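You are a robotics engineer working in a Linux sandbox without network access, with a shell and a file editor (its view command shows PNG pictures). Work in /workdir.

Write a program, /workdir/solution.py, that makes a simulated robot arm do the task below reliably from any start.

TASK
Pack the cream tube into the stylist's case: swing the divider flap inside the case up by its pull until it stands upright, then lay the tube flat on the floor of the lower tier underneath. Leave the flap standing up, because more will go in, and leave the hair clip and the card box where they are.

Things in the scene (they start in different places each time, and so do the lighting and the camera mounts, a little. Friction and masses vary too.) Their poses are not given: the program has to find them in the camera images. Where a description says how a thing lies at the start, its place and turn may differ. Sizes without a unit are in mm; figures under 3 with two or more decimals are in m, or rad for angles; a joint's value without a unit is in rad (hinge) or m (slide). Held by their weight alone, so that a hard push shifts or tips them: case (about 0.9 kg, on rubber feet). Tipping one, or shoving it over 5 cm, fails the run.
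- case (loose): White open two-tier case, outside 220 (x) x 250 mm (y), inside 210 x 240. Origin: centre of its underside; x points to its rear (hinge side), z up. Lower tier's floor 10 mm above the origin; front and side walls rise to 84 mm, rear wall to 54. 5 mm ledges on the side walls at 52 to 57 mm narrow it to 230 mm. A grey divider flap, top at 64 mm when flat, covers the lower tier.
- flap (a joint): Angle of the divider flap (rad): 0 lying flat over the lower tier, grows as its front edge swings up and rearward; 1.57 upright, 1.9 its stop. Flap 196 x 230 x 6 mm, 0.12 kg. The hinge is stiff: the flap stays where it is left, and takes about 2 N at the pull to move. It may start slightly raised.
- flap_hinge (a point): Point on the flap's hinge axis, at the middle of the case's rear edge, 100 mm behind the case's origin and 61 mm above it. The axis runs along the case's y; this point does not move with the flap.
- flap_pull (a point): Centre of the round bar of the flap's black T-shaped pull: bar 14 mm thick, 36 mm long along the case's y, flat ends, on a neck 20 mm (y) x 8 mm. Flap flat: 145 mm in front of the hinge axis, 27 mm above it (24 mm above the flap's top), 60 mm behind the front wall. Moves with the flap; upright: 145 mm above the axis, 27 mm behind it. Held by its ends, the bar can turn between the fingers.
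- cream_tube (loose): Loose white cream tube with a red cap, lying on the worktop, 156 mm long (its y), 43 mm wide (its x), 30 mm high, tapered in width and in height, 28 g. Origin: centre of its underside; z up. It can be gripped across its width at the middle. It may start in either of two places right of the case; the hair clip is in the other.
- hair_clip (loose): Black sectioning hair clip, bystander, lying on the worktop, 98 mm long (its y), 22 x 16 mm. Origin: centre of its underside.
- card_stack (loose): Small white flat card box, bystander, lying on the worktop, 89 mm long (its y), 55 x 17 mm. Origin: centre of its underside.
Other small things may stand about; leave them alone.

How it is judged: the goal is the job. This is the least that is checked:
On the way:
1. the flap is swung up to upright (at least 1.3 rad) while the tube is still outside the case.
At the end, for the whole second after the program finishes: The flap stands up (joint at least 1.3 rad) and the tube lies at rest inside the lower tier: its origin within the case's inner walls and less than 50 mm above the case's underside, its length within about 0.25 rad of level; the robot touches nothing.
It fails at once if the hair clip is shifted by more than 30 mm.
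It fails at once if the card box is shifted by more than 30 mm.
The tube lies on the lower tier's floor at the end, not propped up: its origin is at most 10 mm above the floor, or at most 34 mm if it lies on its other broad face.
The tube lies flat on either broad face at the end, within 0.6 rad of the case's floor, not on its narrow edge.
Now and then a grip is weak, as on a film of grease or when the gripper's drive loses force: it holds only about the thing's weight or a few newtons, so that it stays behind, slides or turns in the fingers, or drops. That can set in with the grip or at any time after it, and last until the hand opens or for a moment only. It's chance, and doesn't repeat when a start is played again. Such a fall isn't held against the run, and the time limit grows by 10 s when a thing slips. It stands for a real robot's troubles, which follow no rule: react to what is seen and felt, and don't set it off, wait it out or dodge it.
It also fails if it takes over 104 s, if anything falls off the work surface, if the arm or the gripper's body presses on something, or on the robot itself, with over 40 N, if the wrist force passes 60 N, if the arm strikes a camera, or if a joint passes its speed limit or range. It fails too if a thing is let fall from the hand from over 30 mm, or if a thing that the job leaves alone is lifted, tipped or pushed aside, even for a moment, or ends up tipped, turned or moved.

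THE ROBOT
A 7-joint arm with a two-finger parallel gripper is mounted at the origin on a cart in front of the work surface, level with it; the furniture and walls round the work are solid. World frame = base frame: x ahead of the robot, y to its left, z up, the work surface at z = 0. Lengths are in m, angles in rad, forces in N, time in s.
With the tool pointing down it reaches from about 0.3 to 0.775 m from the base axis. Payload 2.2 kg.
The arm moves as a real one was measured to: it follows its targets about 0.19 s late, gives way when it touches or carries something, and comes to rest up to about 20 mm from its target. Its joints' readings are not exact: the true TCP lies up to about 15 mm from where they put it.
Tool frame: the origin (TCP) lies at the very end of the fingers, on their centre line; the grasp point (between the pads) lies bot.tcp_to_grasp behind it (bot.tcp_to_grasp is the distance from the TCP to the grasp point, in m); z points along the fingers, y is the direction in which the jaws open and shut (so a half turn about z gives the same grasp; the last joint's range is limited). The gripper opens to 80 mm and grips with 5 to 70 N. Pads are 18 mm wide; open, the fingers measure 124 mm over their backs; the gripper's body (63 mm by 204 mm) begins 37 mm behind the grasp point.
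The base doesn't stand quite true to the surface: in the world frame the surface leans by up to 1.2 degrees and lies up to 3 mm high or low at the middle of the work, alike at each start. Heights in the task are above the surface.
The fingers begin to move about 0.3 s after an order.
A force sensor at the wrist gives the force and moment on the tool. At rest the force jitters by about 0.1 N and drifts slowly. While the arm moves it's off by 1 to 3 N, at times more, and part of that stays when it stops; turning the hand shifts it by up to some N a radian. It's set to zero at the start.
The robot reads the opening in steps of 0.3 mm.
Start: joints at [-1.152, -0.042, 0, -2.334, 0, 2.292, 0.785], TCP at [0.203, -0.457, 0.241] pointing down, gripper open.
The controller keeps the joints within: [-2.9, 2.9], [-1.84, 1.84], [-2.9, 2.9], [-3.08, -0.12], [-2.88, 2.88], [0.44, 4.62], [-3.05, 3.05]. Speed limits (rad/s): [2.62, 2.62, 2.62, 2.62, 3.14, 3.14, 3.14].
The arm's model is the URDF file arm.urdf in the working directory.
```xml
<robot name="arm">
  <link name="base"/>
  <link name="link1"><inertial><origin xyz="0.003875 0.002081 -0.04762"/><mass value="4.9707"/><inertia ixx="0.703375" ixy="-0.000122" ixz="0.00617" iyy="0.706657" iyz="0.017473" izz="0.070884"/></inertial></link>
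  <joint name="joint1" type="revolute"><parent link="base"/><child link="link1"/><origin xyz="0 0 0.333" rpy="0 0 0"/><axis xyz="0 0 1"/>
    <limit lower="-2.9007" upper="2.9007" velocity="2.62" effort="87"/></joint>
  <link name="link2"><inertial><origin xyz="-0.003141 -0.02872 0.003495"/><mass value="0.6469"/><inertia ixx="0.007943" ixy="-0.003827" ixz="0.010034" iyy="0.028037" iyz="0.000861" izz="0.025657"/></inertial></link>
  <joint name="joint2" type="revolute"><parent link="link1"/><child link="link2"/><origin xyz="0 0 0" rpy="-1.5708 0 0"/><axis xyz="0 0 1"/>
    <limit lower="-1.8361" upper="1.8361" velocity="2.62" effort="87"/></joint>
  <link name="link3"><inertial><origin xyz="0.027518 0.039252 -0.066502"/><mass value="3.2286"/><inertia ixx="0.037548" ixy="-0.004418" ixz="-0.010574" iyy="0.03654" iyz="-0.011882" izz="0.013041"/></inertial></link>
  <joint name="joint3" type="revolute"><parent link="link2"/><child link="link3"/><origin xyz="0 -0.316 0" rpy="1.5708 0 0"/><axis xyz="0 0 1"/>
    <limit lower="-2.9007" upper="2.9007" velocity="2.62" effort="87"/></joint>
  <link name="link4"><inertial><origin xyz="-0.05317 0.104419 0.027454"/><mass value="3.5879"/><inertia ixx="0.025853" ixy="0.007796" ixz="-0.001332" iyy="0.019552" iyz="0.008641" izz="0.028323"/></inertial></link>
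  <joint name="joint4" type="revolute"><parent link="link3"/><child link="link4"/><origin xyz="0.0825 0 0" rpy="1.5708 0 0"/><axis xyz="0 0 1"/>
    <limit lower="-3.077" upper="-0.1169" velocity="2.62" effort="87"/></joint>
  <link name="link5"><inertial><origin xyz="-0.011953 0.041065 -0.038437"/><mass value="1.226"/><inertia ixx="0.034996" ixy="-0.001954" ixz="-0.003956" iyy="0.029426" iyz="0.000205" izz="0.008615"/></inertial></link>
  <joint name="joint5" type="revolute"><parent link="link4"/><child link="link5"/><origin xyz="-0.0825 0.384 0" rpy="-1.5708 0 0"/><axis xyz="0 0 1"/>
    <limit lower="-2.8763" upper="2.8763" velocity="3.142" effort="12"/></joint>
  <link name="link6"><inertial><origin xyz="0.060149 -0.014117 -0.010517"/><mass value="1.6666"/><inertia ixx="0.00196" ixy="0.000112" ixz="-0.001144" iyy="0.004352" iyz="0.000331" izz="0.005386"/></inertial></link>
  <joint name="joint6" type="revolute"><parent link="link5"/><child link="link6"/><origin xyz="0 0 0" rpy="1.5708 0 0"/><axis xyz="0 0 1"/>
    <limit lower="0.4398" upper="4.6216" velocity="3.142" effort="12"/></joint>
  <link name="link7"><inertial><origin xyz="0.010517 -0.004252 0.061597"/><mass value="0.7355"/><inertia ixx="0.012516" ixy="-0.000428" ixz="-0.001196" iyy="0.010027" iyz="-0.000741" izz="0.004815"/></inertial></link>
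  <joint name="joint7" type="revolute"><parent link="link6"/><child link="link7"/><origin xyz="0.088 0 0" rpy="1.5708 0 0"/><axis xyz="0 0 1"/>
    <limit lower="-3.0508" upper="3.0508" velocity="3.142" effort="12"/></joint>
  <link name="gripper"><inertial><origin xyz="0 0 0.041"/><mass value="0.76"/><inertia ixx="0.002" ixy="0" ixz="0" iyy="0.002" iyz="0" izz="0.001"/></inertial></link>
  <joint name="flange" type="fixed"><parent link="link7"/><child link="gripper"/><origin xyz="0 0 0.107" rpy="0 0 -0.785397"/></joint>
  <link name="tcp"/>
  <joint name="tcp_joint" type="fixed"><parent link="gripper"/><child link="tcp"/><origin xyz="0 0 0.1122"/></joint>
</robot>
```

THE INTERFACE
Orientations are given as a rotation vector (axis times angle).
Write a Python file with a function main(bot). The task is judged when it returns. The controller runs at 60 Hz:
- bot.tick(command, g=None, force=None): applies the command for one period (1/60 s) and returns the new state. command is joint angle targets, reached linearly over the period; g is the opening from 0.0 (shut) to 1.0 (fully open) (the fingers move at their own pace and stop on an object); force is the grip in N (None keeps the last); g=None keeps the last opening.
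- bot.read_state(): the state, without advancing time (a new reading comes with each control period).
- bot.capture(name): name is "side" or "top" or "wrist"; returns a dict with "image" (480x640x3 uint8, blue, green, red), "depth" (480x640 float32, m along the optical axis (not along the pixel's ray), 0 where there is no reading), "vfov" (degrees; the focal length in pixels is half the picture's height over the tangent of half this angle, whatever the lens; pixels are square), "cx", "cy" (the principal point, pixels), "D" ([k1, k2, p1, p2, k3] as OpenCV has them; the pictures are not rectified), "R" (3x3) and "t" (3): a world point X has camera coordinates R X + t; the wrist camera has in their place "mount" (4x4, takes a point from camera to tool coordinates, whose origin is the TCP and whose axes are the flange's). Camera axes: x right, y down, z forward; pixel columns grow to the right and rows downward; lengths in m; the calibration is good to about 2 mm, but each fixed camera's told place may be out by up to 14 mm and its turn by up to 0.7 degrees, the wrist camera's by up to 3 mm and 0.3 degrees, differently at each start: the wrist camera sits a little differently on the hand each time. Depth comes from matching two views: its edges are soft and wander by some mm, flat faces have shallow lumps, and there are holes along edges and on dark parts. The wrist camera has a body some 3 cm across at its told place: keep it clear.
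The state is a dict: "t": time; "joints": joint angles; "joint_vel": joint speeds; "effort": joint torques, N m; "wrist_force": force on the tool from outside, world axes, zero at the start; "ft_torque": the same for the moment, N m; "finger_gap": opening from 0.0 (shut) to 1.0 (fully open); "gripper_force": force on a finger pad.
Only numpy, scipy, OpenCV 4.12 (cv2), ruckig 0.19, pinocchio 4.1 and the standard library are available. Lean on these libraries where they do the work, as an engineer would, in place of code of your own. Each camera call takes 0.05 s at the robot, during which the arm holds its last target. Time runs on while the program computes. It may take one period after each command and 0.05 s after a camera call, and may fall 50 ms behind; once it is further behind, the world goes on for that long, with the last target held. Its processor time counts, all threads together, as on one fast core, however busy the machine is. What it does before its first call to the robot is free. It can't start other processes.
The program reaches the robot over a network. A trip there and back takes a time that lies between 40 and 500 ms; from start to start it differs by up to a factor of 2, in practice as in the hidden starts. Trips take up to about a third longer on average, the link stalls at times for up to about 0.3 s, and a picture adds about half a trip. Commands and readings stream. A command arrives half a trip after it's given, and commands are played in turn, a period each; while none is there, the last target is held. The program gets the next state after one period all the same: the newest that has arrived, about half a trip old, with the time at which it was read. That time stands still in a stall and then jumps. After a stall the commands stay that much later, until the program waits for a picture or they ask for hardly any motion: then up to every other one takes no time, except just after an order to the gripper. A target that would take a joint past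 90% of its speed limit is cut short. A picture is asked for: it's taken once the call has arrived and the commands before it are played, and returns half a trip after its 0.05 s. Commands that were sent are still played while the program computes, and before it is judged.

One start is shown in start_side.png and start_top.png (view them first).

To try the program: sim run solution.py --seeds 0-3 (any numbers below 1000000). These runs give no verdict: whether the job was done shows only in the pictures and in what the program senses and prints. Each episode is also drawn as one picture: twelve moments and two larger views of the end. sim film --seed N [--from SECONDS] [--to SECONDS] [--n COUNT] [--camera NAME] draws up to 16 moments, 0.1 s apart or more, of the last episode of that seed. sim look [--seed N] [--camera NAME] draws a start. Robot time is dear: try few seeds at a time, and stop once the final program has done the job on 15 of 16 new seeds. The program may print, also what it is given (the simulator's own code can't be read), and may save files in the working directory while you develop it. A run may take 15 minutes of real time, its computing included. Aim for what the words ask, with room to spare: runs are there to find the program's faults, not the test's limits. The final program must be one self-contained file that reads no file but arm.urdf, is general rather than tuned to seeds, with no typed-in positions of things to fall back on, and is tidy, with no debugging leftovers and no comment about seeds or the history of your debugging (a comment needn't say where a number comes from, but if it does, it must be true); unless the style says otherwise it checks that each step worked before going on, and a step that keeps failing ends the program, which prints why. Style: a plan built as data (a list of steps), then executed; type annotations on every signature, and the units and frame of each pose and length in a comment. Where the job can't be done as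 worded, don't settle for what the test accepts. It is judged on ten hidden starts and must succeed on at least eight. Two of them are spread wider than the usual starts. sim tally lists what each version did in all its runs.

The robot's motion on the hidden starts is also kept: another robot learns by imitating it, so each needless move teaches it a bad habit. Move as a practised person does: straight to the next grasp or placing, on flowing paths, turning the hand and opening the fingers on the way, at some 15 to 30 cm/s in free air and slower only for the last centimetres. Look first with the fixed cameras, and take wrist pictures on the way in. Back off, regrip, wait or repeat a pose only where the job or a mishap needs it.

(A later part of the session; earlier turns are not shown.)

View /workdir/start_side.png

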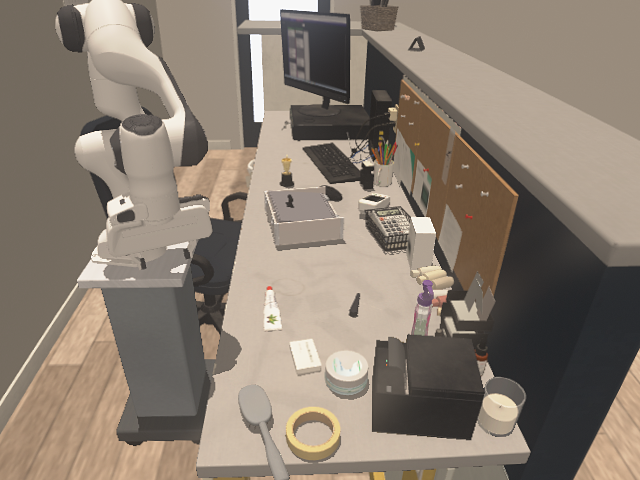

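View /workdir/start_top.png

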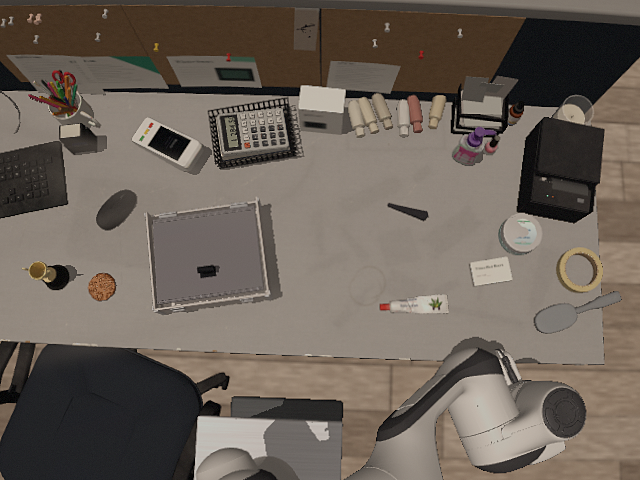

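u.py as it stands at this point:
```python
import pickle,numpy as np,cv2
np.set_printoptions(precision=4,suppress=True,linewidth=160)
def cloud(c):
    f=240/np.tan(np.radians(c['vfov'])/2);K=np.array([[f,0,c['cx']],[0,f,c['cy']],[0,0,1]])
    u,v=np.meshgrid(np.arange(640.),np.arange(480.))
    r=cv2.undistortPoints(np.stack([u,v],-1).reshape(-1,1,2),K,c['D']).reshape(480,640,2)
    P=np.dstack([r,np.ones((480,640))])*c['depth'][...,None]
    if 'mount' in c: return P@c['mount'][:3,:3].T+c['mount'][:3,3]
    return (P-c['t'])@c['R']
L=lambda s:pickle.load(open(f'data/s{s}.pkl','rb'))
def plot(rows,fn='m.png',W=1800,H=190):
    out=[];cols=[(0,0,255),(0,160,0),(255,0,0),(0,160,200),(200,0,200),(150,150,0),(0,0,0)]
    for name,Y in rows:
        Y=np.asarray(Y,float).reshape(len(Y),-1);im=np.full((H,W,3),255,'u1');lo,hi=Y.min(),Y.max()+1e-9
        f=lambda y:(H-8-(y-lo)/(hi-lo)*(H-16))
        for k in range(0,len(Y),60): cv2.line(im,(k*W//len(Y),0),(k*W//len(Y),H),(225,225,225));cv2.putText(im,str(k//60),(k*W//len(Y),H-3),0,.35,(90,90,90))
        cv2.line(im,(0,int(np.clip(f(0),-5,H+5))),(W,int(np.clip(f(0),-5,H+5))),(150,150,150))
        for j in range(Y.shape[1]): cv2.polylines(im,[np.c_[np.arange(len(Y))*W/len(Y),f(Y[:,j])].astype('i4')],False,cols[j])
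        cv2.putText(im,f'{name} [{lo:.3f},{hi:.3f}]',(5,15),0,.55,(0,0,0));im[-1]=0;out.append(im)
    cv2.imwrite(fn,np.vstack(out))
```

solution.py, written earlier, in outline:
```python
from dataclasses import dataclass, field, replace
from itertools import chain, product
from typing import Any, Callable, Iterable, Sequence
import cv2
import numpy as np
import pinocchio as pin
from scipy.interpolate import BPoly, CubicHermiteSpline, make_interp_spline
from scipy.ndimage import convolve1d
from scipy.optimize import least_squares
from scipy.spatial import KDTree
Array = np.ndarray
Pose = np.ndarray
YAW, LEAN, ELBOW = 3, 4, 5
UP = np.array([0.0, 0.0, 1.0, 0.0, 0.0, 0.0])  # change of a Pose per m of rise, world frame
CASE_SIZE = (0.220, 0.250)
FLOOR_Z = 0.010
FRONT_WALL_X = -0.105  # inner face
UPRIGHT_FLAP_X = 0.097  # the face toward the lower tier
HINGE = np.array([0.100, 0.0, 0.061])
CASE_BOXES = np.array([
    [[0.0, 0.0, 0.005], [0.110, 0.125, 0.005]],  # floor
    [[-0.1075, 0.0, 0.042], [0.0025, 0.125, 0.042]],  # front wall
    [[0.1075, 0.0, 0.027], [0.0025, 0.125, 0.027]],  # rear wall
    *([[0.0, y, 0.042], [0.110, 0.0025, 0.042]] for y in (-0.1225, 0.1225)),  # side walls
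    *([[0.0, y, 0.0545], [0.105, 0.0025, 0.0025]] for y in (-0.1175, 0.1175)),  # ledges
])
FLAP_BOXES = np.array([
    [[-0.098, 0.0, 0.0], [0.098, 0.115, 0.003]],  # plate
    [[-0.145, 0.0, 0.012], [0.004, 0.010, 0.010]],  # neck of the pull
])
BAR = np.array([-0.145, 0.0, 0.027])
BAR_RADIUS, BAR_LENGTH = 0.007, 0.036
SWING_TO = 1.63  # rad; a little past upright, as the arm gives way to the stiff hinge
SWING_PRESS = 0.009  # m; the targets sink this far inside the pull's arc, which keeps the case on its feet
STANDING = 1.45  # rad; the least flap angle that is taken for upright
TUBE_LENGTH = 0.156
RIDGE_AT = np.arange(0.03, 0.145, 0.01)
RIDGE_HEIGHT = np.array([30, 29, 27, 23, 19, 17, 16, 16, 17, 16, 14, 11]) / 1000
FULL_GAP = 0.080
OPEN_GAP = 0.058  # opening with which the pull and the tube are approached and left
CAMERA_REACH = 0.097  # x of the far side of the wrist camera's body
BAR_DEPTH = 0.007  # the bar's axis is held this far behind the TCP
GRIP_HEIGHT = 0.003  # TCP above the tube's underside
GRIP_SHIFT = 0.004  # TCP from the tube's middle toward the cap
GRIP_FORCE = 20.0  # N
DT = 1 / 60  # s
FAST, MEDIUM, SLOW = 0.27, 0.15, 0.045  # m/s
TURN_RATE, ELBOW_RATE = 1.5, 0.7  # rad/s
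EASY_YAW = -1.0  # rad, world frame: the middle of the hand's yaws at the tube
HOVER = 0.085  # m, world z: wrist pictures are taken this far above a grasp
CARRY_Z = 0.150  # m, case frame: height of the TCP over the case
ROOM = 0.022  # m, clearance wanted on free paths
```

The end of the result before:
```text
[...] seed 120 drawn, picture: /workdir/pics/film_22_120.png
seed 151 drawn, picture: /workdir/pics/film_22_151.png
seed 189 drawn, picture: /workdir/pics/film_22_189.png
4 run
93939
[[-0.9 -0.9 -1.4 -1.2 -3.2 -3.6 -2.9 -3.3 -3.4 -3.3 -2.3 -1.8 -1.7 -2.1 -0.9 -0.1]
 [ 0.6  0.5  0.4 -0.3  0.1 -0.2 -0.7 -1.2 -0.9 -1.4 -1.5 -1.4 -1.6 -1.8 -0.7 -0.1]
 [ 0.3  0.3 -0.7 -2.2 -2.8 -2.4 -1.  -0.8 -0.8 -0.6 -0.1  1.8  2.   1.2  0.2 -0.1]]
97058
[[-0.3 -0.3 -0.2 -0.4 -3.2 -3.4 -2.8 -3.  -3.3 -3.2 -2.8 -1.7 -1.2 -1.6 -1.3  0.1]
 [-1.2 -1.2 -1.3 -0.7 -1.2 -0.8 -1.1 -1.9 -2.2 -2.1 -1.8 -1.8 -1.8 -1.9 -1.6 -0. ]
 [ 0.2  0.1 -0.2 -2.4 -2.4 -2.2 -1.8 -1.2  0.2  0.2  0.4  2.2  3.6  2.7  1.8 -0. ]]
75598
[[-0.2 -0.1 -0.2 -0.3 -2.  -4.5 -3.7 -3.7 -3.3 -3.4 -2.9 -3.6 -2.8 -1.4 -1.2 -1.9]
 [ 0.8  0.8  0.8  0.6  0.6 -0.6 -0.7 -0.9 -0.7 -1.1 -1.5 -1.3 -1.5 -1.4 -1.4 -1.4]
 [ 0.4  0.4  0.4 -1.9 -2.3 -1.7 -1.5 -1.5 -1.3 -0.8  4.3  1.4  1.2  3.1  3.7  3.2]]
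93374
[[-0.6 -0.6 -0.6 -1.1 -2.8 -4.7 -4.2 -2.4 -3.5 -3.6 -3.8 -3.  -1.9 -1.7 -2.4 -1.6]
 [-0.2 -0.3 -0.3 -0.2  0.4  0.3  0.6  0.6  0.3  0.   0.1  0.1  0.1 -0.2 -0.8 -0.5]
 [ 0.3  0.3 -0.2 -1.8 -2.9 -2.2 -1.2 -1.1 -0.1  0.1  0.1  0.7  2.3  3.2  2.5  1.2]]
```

```bash
cd /workdir; sim film --seed 120 --from 12.5 --to 15 --n 4 --camera top; sim film --seed 120 --from 12.5 --to 15 --n 4 --camera side; python3 - <<'E'
from u import *
import solution as S
log,pics=pickle.load(open('data/r97058.pkl','rb'));K=S.Kinematics()
i=[n for n,l in enumerate(log) if l[5].startswith('grip the t')][0]
c=S.Case(S.pin.SE3(pics[3][4][0]),pics[3][4][1])
for l in log[i+50:i+150:6]:
    s=l[2];T=K.tool(s['joints']);sp=K.spheres(s['joints'],False);d=c.distance(sp[:,:3])-sp[:,3]
    print(s['t'],T.translation,s['wrist_force'].round(1),'tool F',(T.rotation.T@s['wrist_force']).round(1),(T.rotation.T@s['ft_torque']).round(2),d.min().round(3),d.argmin())
cv2.imwrite('m.png',np.vstack([np.hstack([pics[k][2]['image'] for k in r]) for r in((0,2),(3,4))]))
E
ls -t pics | head -3
```

View /workdir/m.png

```text
picture: /workdir/pics/part_0_120.png
picture: /workdir/pics/part_1_120.png
12.725 [ 0.6825 -0.2024  0.0847] [-0.1 -0.1  0.7] tool F [-0.1  0.1 -0.7] [ 0.02  0.45 -0.02] 0.045 24
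12.9083 [ 0.6834 -0.1967  0.0709] [ 0.  -0.1  1.4] tool F [-0.3 -0.  -1.4] [ 0.03  0.43 -0.02] 0.033 24
13.0167 [ 0.6846 -0.1923  0.0582] [ 0.1  0.2 -0.9] tool F [ 0.  -0.1  0.9] [ 0.04  0.43 -0.02] 0.025 24
13.075 [ 0.685  -0.1907  0.0529] [0.  0.8 0.1] tool F [-0.8 -0.1  0.2] [ 0.04  0.41 -0.  ] 0.022 24
13.2083 [ 0.6858 -0.1897  0.0425] [1.  0.3 0.7] tool F [-0.4 -1.  -0.6] [ 0.04  0.42 -0.02] 0.018 24
13.2833 [ 0.6861 -0.1894  0.036 ] [-25.6   1.8  35.3] tool F [-13.3  25.4 -32.9] [-0.79 -1.51 -1.2 ] 0.017 24
13.4167 [ 0.6913 -0.1903  0.0348] [-1.4  0.   8.6] tool F [-2.6  1.3 -8.2] [ 0.62  0.08 -0.21] 0.017 24
13.5 [ 0.6934 -0.1907  0.0344] [-3.6  0.  11.4] tool F [ -3.5   3.3 -10.9] [ 0.41 -0.1  -0.29] 0.017 24
13.6167 [ 0.6946 -0.1911  0.034 ] [-4.3  0.2 12.9] tool F [ -4.1   4.  -12.4] [ 0.42 -0.18 -0.33] 0.017 24
13.7167 [ 0.6953 -0.1914  0.0338] [-4.4  0.3 13.9] tool F [ -4.4   4.  -13.3] [ 0.43 -0.21 -0.36] 0.017 24
13.7917 [ 0.6956 -0.1915  0.0337] [-4.5  0.1 14.6] tool F [ -4.5   4.1 -14. ] [ 0.42 -0.22 -0.35] 0.017 24
13.9 [ 0.6958 -0.1916  0.0337] [-3.9  0.3 13.7] tool F [ -4.4   3.5 -13.1] [ 0.47 -0.24 -0.36] 0.017 24
13.9917 [ 0.6958 -0.1916  0.0337] [-3.8  0.6 13.9] tool F [ -4.7   3.4 -13.2] [ 0.48 -0.23 -0.35] 0.017 24
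14.0917 [ 0.6958 -0.1915  0.0337] [-4.2 -0.  14.5] tool F [ -4.3   3.8 -14. ] [ 0.41 -0.2  -0.32] 0.017 24
14.2167 [ 0.6961 -0.1914  0.0334] [-4.2 -0.6 15.2] tool F [ -4.    3.8 -14.8] [ 0.46 -0.13 -0.29] 0.017 24
14.3 [ 0.6963 -0.1913  0.0333] [-4.8 -0.6 15.6] tool F [ -4.1   4.4 -15.2] [ 0.49 -0.15 -0.32] 0.017 24
14.4083 [ 0.6966 -0.1913  0.0331] [-5.  -0.6 16.5] tool F [ -4.3   4.4 -16.1] [ 0.5  -0.23 -0.35] 0.016 24
part_1_120.png
part_0_120.png
film_22_189.png
```

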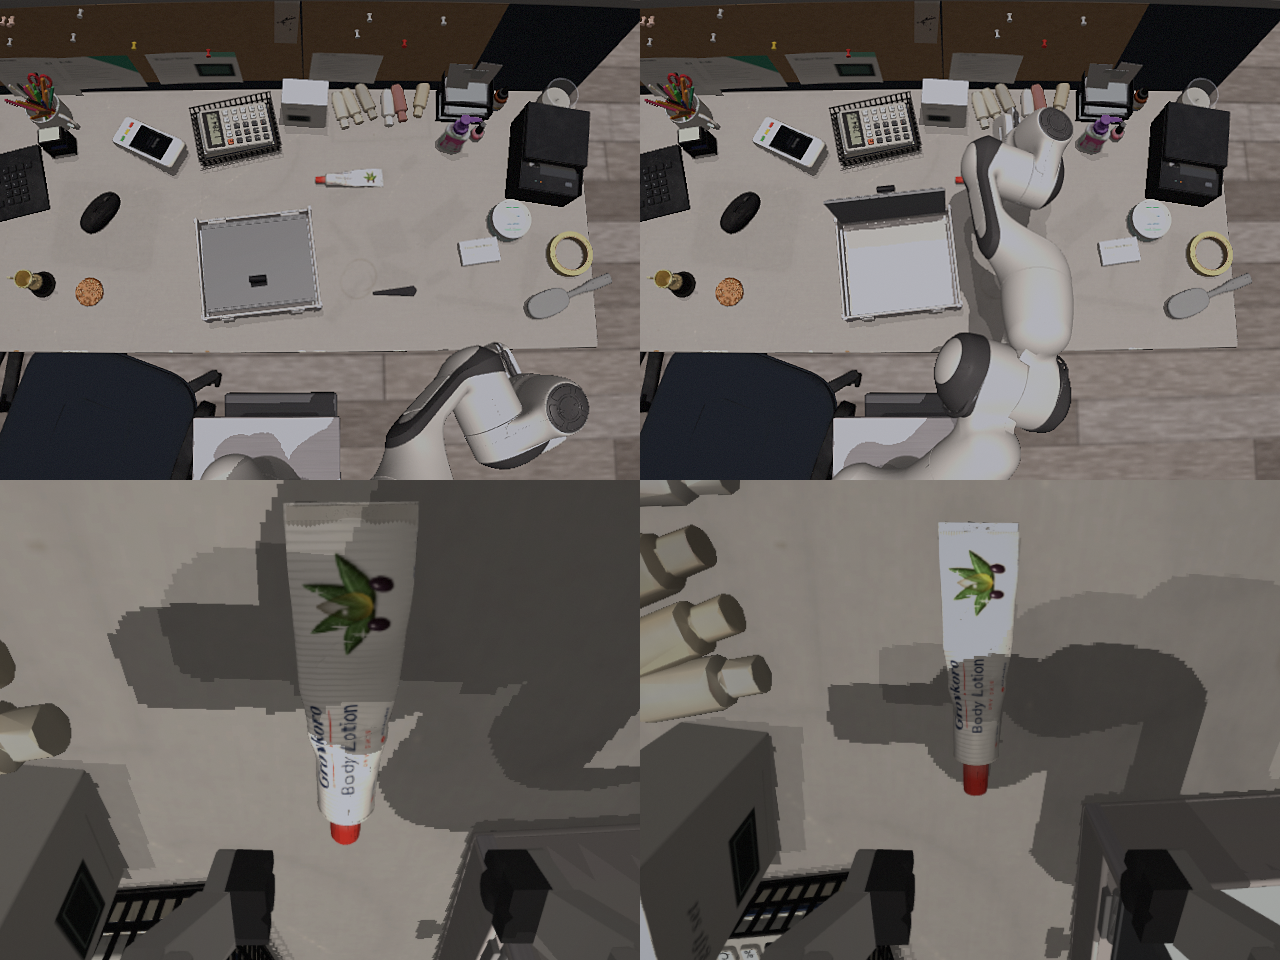

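View /workdir/pics/part_1_120.png

```bash
cd /workdir; sim film --seed 120 --from 13.1 --to 15 --n 4 --camera wrist; python3 - <<'E'
from u import *
import solution as S
log,pics=pickle.load(open('data/r97058.pkl','rb'));K=S.Kinematics()
i=[n for n,l in enumerate(log) if l[5].startswith('grip the t')][0]
for l in log[i+140:i+260:10]:
    s=l[2];T=K.tool(s['joints']);print(s['t'],s['joints'].round(2),round(s['finger_gap'],2),(T.rotation.T@s['wrist_force']).round(1),(T.rotation.T@s['ft_torque']).round(2))
T=K.tool(log[i+110][2]['joints'])
for k in (3,4):
    v=S.wrist_view(pics[k][2],K.tool(pics[k][3]['joints']));P=v.points[v.valid];P=P[(P[:,2]>.06)&(P[:,0]>.74)&(P[:,1]<-.1)];X=S.transform(T.inverse(),P);print(np.percentile(P,[1,99],axis=0),np.percentile(X,[1,99],axis=0))
v=S.fixed_view(pics[0][2]);c=S.find_case(v);P=S.find_clutter(v,c);P=P[(P[:,2]>.06)&(P[:,0]>.7)&(P[:,0]<.88)&(P[:,1]<-.1)&(P[:,1]>-.25)];print(np.percentile(P,[0,1,99],axis=0))
# where is the torque taken about? use the swing, contact at the bar
j=[n for n,l in enumerate(log) if l[5].startswith('swing')][0]
for l in log[j:j+70:8]:
    s=l[2];T=K.tool(s['joints']);print((T.rotation.T@s['wrist_force']).round(1),(T.rotation.T@s['ft_torque']).round(2))
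E
```

View /workdir/pics/part_2_120.png

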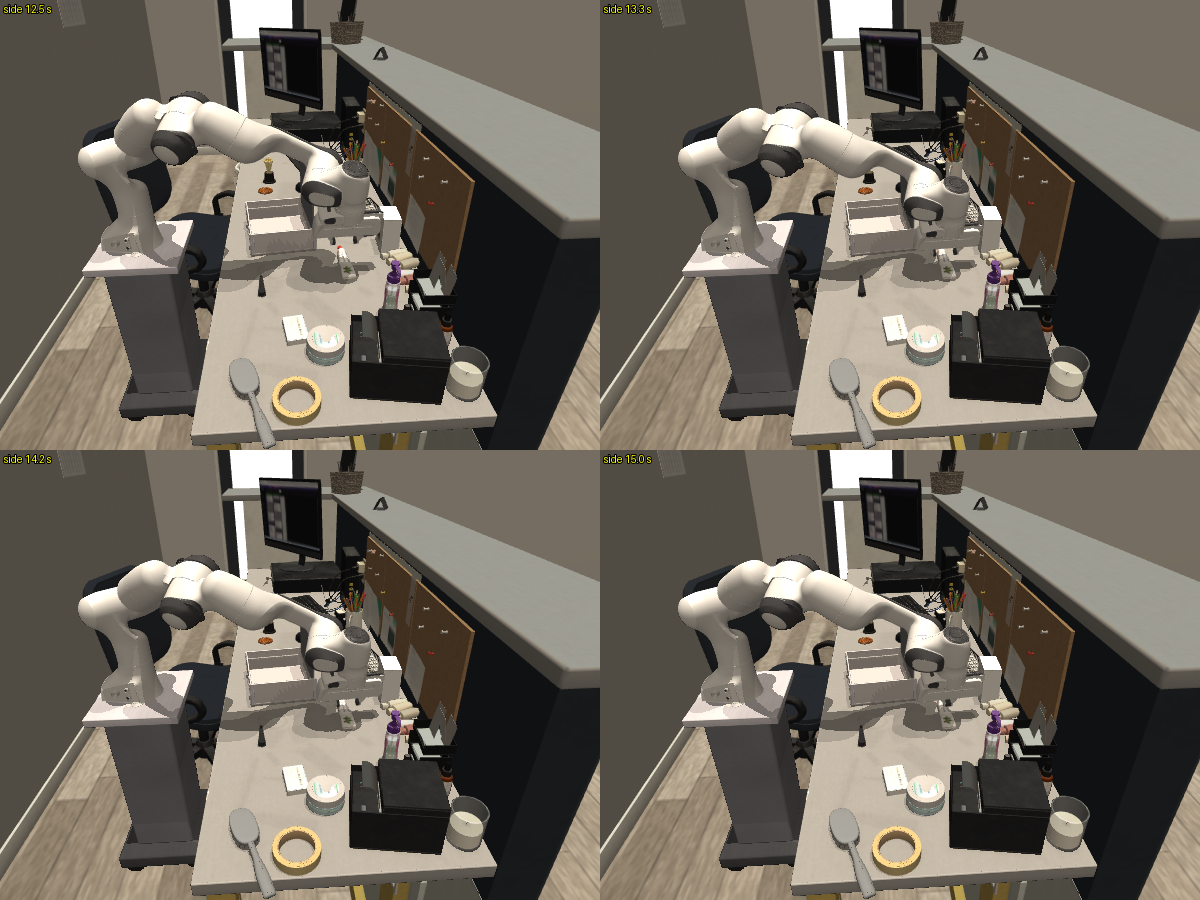

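```text
picture: /workdir/pics/part_2_120.png
14.3 [-0.77  1.09  0.62 -1.31 -0.34  2.18  2.09] 0.57 [ -4.1   4.4 -15.2] [ 0.49 -0.15 -0.32]
14.475 [-0.77  1.09  0.62 -1.31 -0.34  2.18  2.09] 0.36 [ -4.7   4.2 -16.5] [ 0.54 -0.23 -0.36]
14.6417 [-0.77  1.09  0.62 -1.32 -0.34  2.19  2.09] 0.15 [ -4.5   3.3 -16. ] [ 0.69 -0.19 -0.34]
14.775 [-0.77  1.09  0.62 -1.32 -0.34  2.19  2.09] 0.01 [ -4.3   3.4 -15.8] [ 0.71 -0.18 -0.34]
14.975 [-0.77  1.09  0.62 -1.32 -0.34  2.19  2.09] 0.01 [ -4.4   3.2 -15.7] [ 0.71 -0.18 -0.34]
15.1333 [-0.77  1.09  0.62 -1.32 -0.34  2.19  2.09] 0.01 [ -4.3   3.3 -15.8] [ 0.71 -0.18 -0.33]
15.2917 [-0.77  1.09  0.62 -1.32 -0.34  2.19  2.09] 0.01 [ -4.3   3.2 -15.6] [ 0.7  -0.18 -0.35]
15.475 [-0.77  1.09  0.62 -1.32 -0.34  2.19  2.09] 0.08 [ -4.2   3.1 -15.6] [ 0.7  -0.19 -0.34]
15.6167 [-0.77  1.09  0.62 -1.32 -0.34  2.19  2.09] 0.25 [ -4.2   3.4 -15.5] [ 0.71 -0.18 -0.34]
15.7917 [-0.77  1.09  0.62 -1.32 -0.34  2.19  2.09] 0.47 [ -4.2   2.8 -15.7] [ 0.76 -0.16 -0.33]
15.975 [-0.77  1.09  0.61 -1.33 -0.34  2.2   2.09] 0.69 [ -2.6  -1.1 -13.1] [ 1.19  0.09 -0.24]
16.1417 [-0.77  1.08  0.61 -1.34 -0.34  2.21  2.1 ] 0.73 [-1.  -2.2 -7. ] [ 0.95  0.31 -0.13]
[[ 0.8185 -0.1468  0.0601]
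 [ 0.8283 -0.1013  0.0867]] [[-0.0877 -0.136  -0.034 ]
 [-0.0422 -0.1266 -0.0018]]
[[ 0.8188 -0.1465  0.0607]
 [ 0.8549 -0.1008  0.1268]] [[-0.1022 -0.1625 -0.0704]
 [-0.041  -0.1273 -0.0055]]
[[ 0.8097 -0.1546  0.0604]
 [ 0.8115 -0.1519  0.0651]
 [ 0.8734 -0.1012  0.1292]]
[-0.4  1.3 -0.2] [-0.12 -0.04 -0.01]
[-0.6  1.1 -0. ] [-0.12 -0.04 -0.02]
[-0.3  1.2 -0. ] [-0.11 -0.05 -0.03]
[-0.3  1.2 -0.1] [-0.12 -0.04 -0.02]
[0.1 0.9 2.3] [-0.12  0.11 -0.01]
[-2.   0.8  2. ] [-0.06 -0.26  0.  ]
[-3.8  0.7  2.4] [-0.12 -0.77 -0.  ]
[-2.6  0.2  1.9] [-0.1  -0.62  0.  ]
[-2.5  1.2  2.7] [-0.16 -0.45 -0.01]
```

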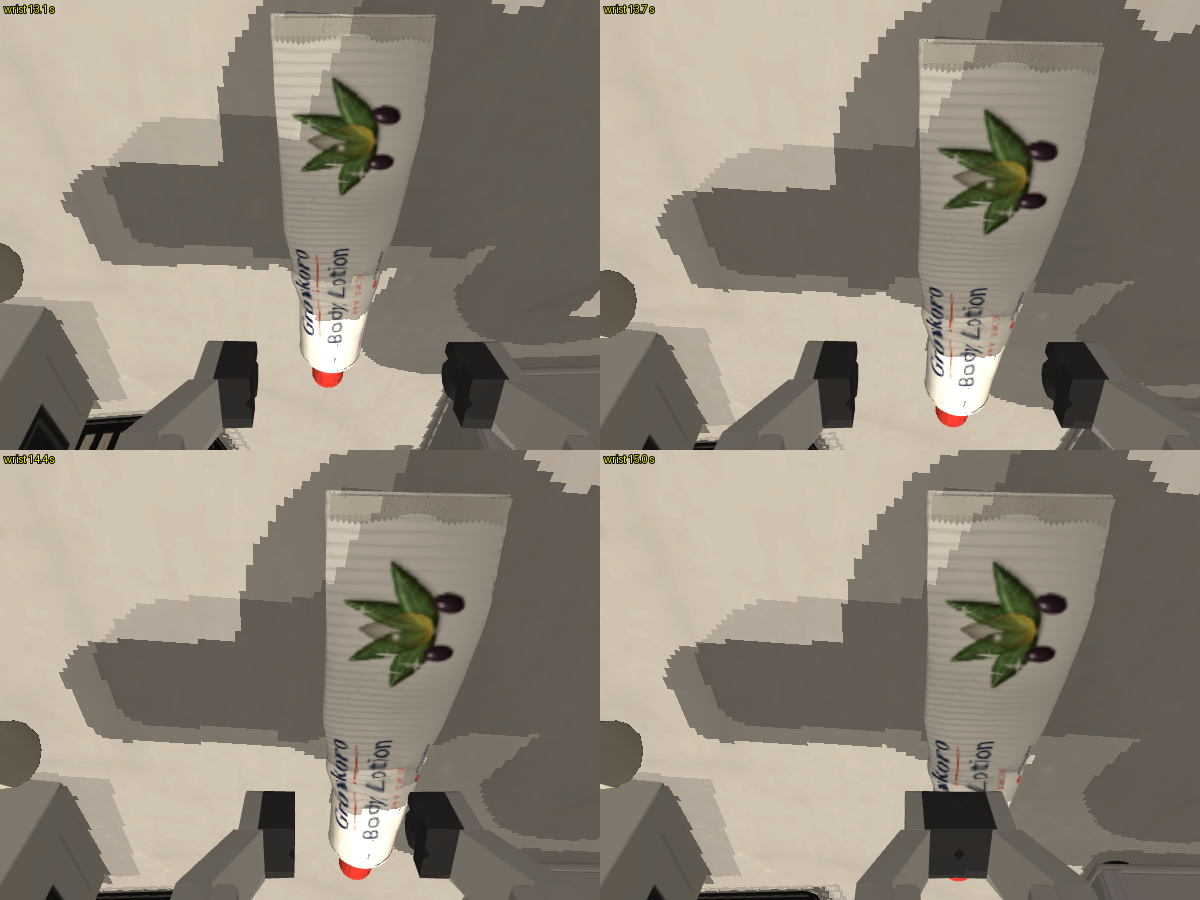

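```bash
cd /workdir; python3 - <<'E'
from u import *
import solution as S
log,pics=pickle.load(open('data/r97058.pkl','rb'));K=S.Kinematics()
# torque origin from swing
j=[n for n,l in enumerate(log) if l[5].startswith('swing')][0]
W=lambda l:(lambda T:np.r_[T.rotation.T@l[2]['wrist_force'],T.rotation.T@l[2]['ft_torque']])(K.tool(l[2]['joints']))
A=np.array([W(l) for l in log[j:j+56]]);print('arm',np.polyfit(A[:,0],A[:,4],1))
prev=0
for n,l in enumerate(log):
    f=np.linalg.norm(l[2]['wrist_force'])
    if f>12 and n>prev+25 and n>j+200:
        if n>prev+150: base=np.mean([W(x) for x in log[n-30:n-10]],0);print()
        prev=n;w=W(l)-base;T=K.tool(l[2]['joints']);F=w[:3];r=np.cross(F,w[3:])/(F@F);r+=F*(.17-r[2])/F[2];r[2]-=.219;print(l[2]['t'],F.round(1),r,T.act(r))
v=S.fixed_view(pics[0][2]);c=S.find_case(v);P=v.points[v.valid];h=c.local(P)[:,2];P=P+[.0096,.0103,0]
for x in np.arange(.88,.72,-.01): print(round(x,2),' '.join('%3d'%(np.median(np.r_[h[(abs(P[:,0]-x)<.005)&(abs(P[:,1]-y)<.005)],0])*1e3) for y in np.arange(-.1,-.52,-.015)))
a=cv2.resize(pics[0][2]['image'][50:190,260:510],None,fx=4,fy=4,interpolation=cv2.INTER_CUBIC)
b=cv2.resize(cv2.imread('start_side.png')[200:340,350:520],None,fx=4,fy=4,interpolation=cv2.INTER_CUBIC)
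cv2.imwrite('m.png',np.hstack([a,b]))
E
```

View /workdir/m.png

```text
arm [0.2143 0.0592]

13.2833 [-13.1  25.6 -32.7] [ 0.0087 -0.1081 -0.049 ] [ 0.7952 -0.206   0.0805]
13.7167 [ -4.2   4.2 -13.1] [ 0.0054 -0.085  -0.049 ] [ 0.78   -0.2051  0.0816]
14.1417 [ -3.1   4.1 -13.7] [ 0.0023 -0.0813 -0.049 ] [ 0.7766 -0.2023  0.0824]
14.5833 [ -4.1   3.5 -15.8] [ 0.005  -0.0794 -0.049 ] [ 0.7755 -0.2049  0.0814]
15.025 [ -4.    3.4 -15.5] [ 0.0042 -0.0813 -0.049 ] [ 0.7772 -0.204   0.0817]
15.4583 [ -4.2   3.3 -15.6] [ 0.006  -0.0796 -0.049 ] [ 0.7756 -0.2058  0.0811]
15.8917 [ -3.7   1.8 -14.9] [ 0.0076 -0.0795 -0.049 ] [ 0.7757 -0.2073  0.0807]

19.85 [-12.5  27.  -35.5] [ 0.0142 -0.12   -0.049 ] [ 0.8078 -0.2128  0.0792]
20.2833 [ -5.    3.8 -13.4] [ 0.0112 -0.0814 -0.049 ] [ 0.7796 -0.2134  0.0798]

24.725 [-17.1  34.9 -47.5] [ 0.0109 -0.12   -0.049 ] [ 0.81   -0.2054  0.0803]
25.1417 [ -4.9   4.1 -13.4] [ 0.01   -0.0802 -0.049 ] [ 0.7788 -0.2079  0.0803]

29.95 [ -4.1   2.9 -10. ] [ 0.0128 -0.0757 -0.049 ] [ 0.7736 -0.212   0.0795]
0.88 124 123 123  19  30  33  31  26  23  36  26   5  30  31  34  30 446  35  37  14  59  99 102 112 304 127 453 448 457
0.87 127 127 127  13  20  33  30  31  17  32  27   4  32  30  34  33   4  29  33   9  67  96  98 100  99  95  98 100 468
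0.86 126 127 127   7   9  32  29  31  18  27  23   5  32  29  31  32   5  29  24   4  20  95  96  97  98  98  98  94  89
0.85 126 127 126  14   2  32  27  30  17   7  24   5  31  28  20  26   4  28   5   3  13  84  69  95  97  97  96  95  95
0.84 126 127 125  18   1  29  28  19  24   2  17   0  22  22   9  26   1   8   2   2   5  30  43  69  72  76  76  75  65
0.83 103 123 121   8   1  22  24   2  24   0   0   0  14  20   2   4   0   0   1   2   2   0  19  62  63  57  55  51  57
0.82  26  58  53   0   0  12  17   0   1   0  -1   0   0   5   0  -1   0   0   1   0   0   1  43   0   0  73  12  52  14
0.81   0   0  -1   0  -1   0   0   0  -1   0   0   0  -1  -1   0   0   0   0   0   0   1   0  96   0  48  37  31  47  14
0.8  -1   0   0  -1  -5  -3  -1   0   0  -1   0  -2   0   0   0   0   0   0   1   0  -1  12  63   0 126  33  67  47   7
0.79  -2   0   0  -2  -4  -3   0   0   0  -1  -1  -1   0   0   0  -1   0   0   1   0   0  76 147 142 133  37  28  14   0
0.78   0   0   2  -1  -2  -2  -2  -1   0   0   2   1   0   0   0   0   0   2   2   0  -2  90 163 142  83   2  -1  -2  -2
0.77   0   0   2   0   0   0   0   0   0   0   2   1   0   0  -1   0  -1   0   2   0  -1  61 131 106  33   0  -1  -1  -1
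0.76   0   0  -1   1   0   0  -2   2   0   4   1   0   0   0  -1   0   0   0   0   0  -1   0  56  52   5  -1  -3   0  -2
0.75   0   0   0   0   0   1  -1   0   2   3   0  -2  -1  -1  -2   0   0   0   0   0   0  -1  -1  -1  -1   0   0  -3  -3
0.74   0   0   0   0   0   0   0   0   2   0   0  -3  -2  -2  -1   0   0   0   0   0   0   0   0  -1  -2   0   0  -3  -3
0.73   0   0   0  -1  -1  -1   0   1   0   0   0   0   0   0  -1   0   1   2   0   0   1   0   0   0   0   0   0  -2  -2
0.72   0   0   0   0   0   0   0   2   1   0   2   0   0   0   0   0   0   0   1   0   0   1   0   1   0   0   1   0  -1
```

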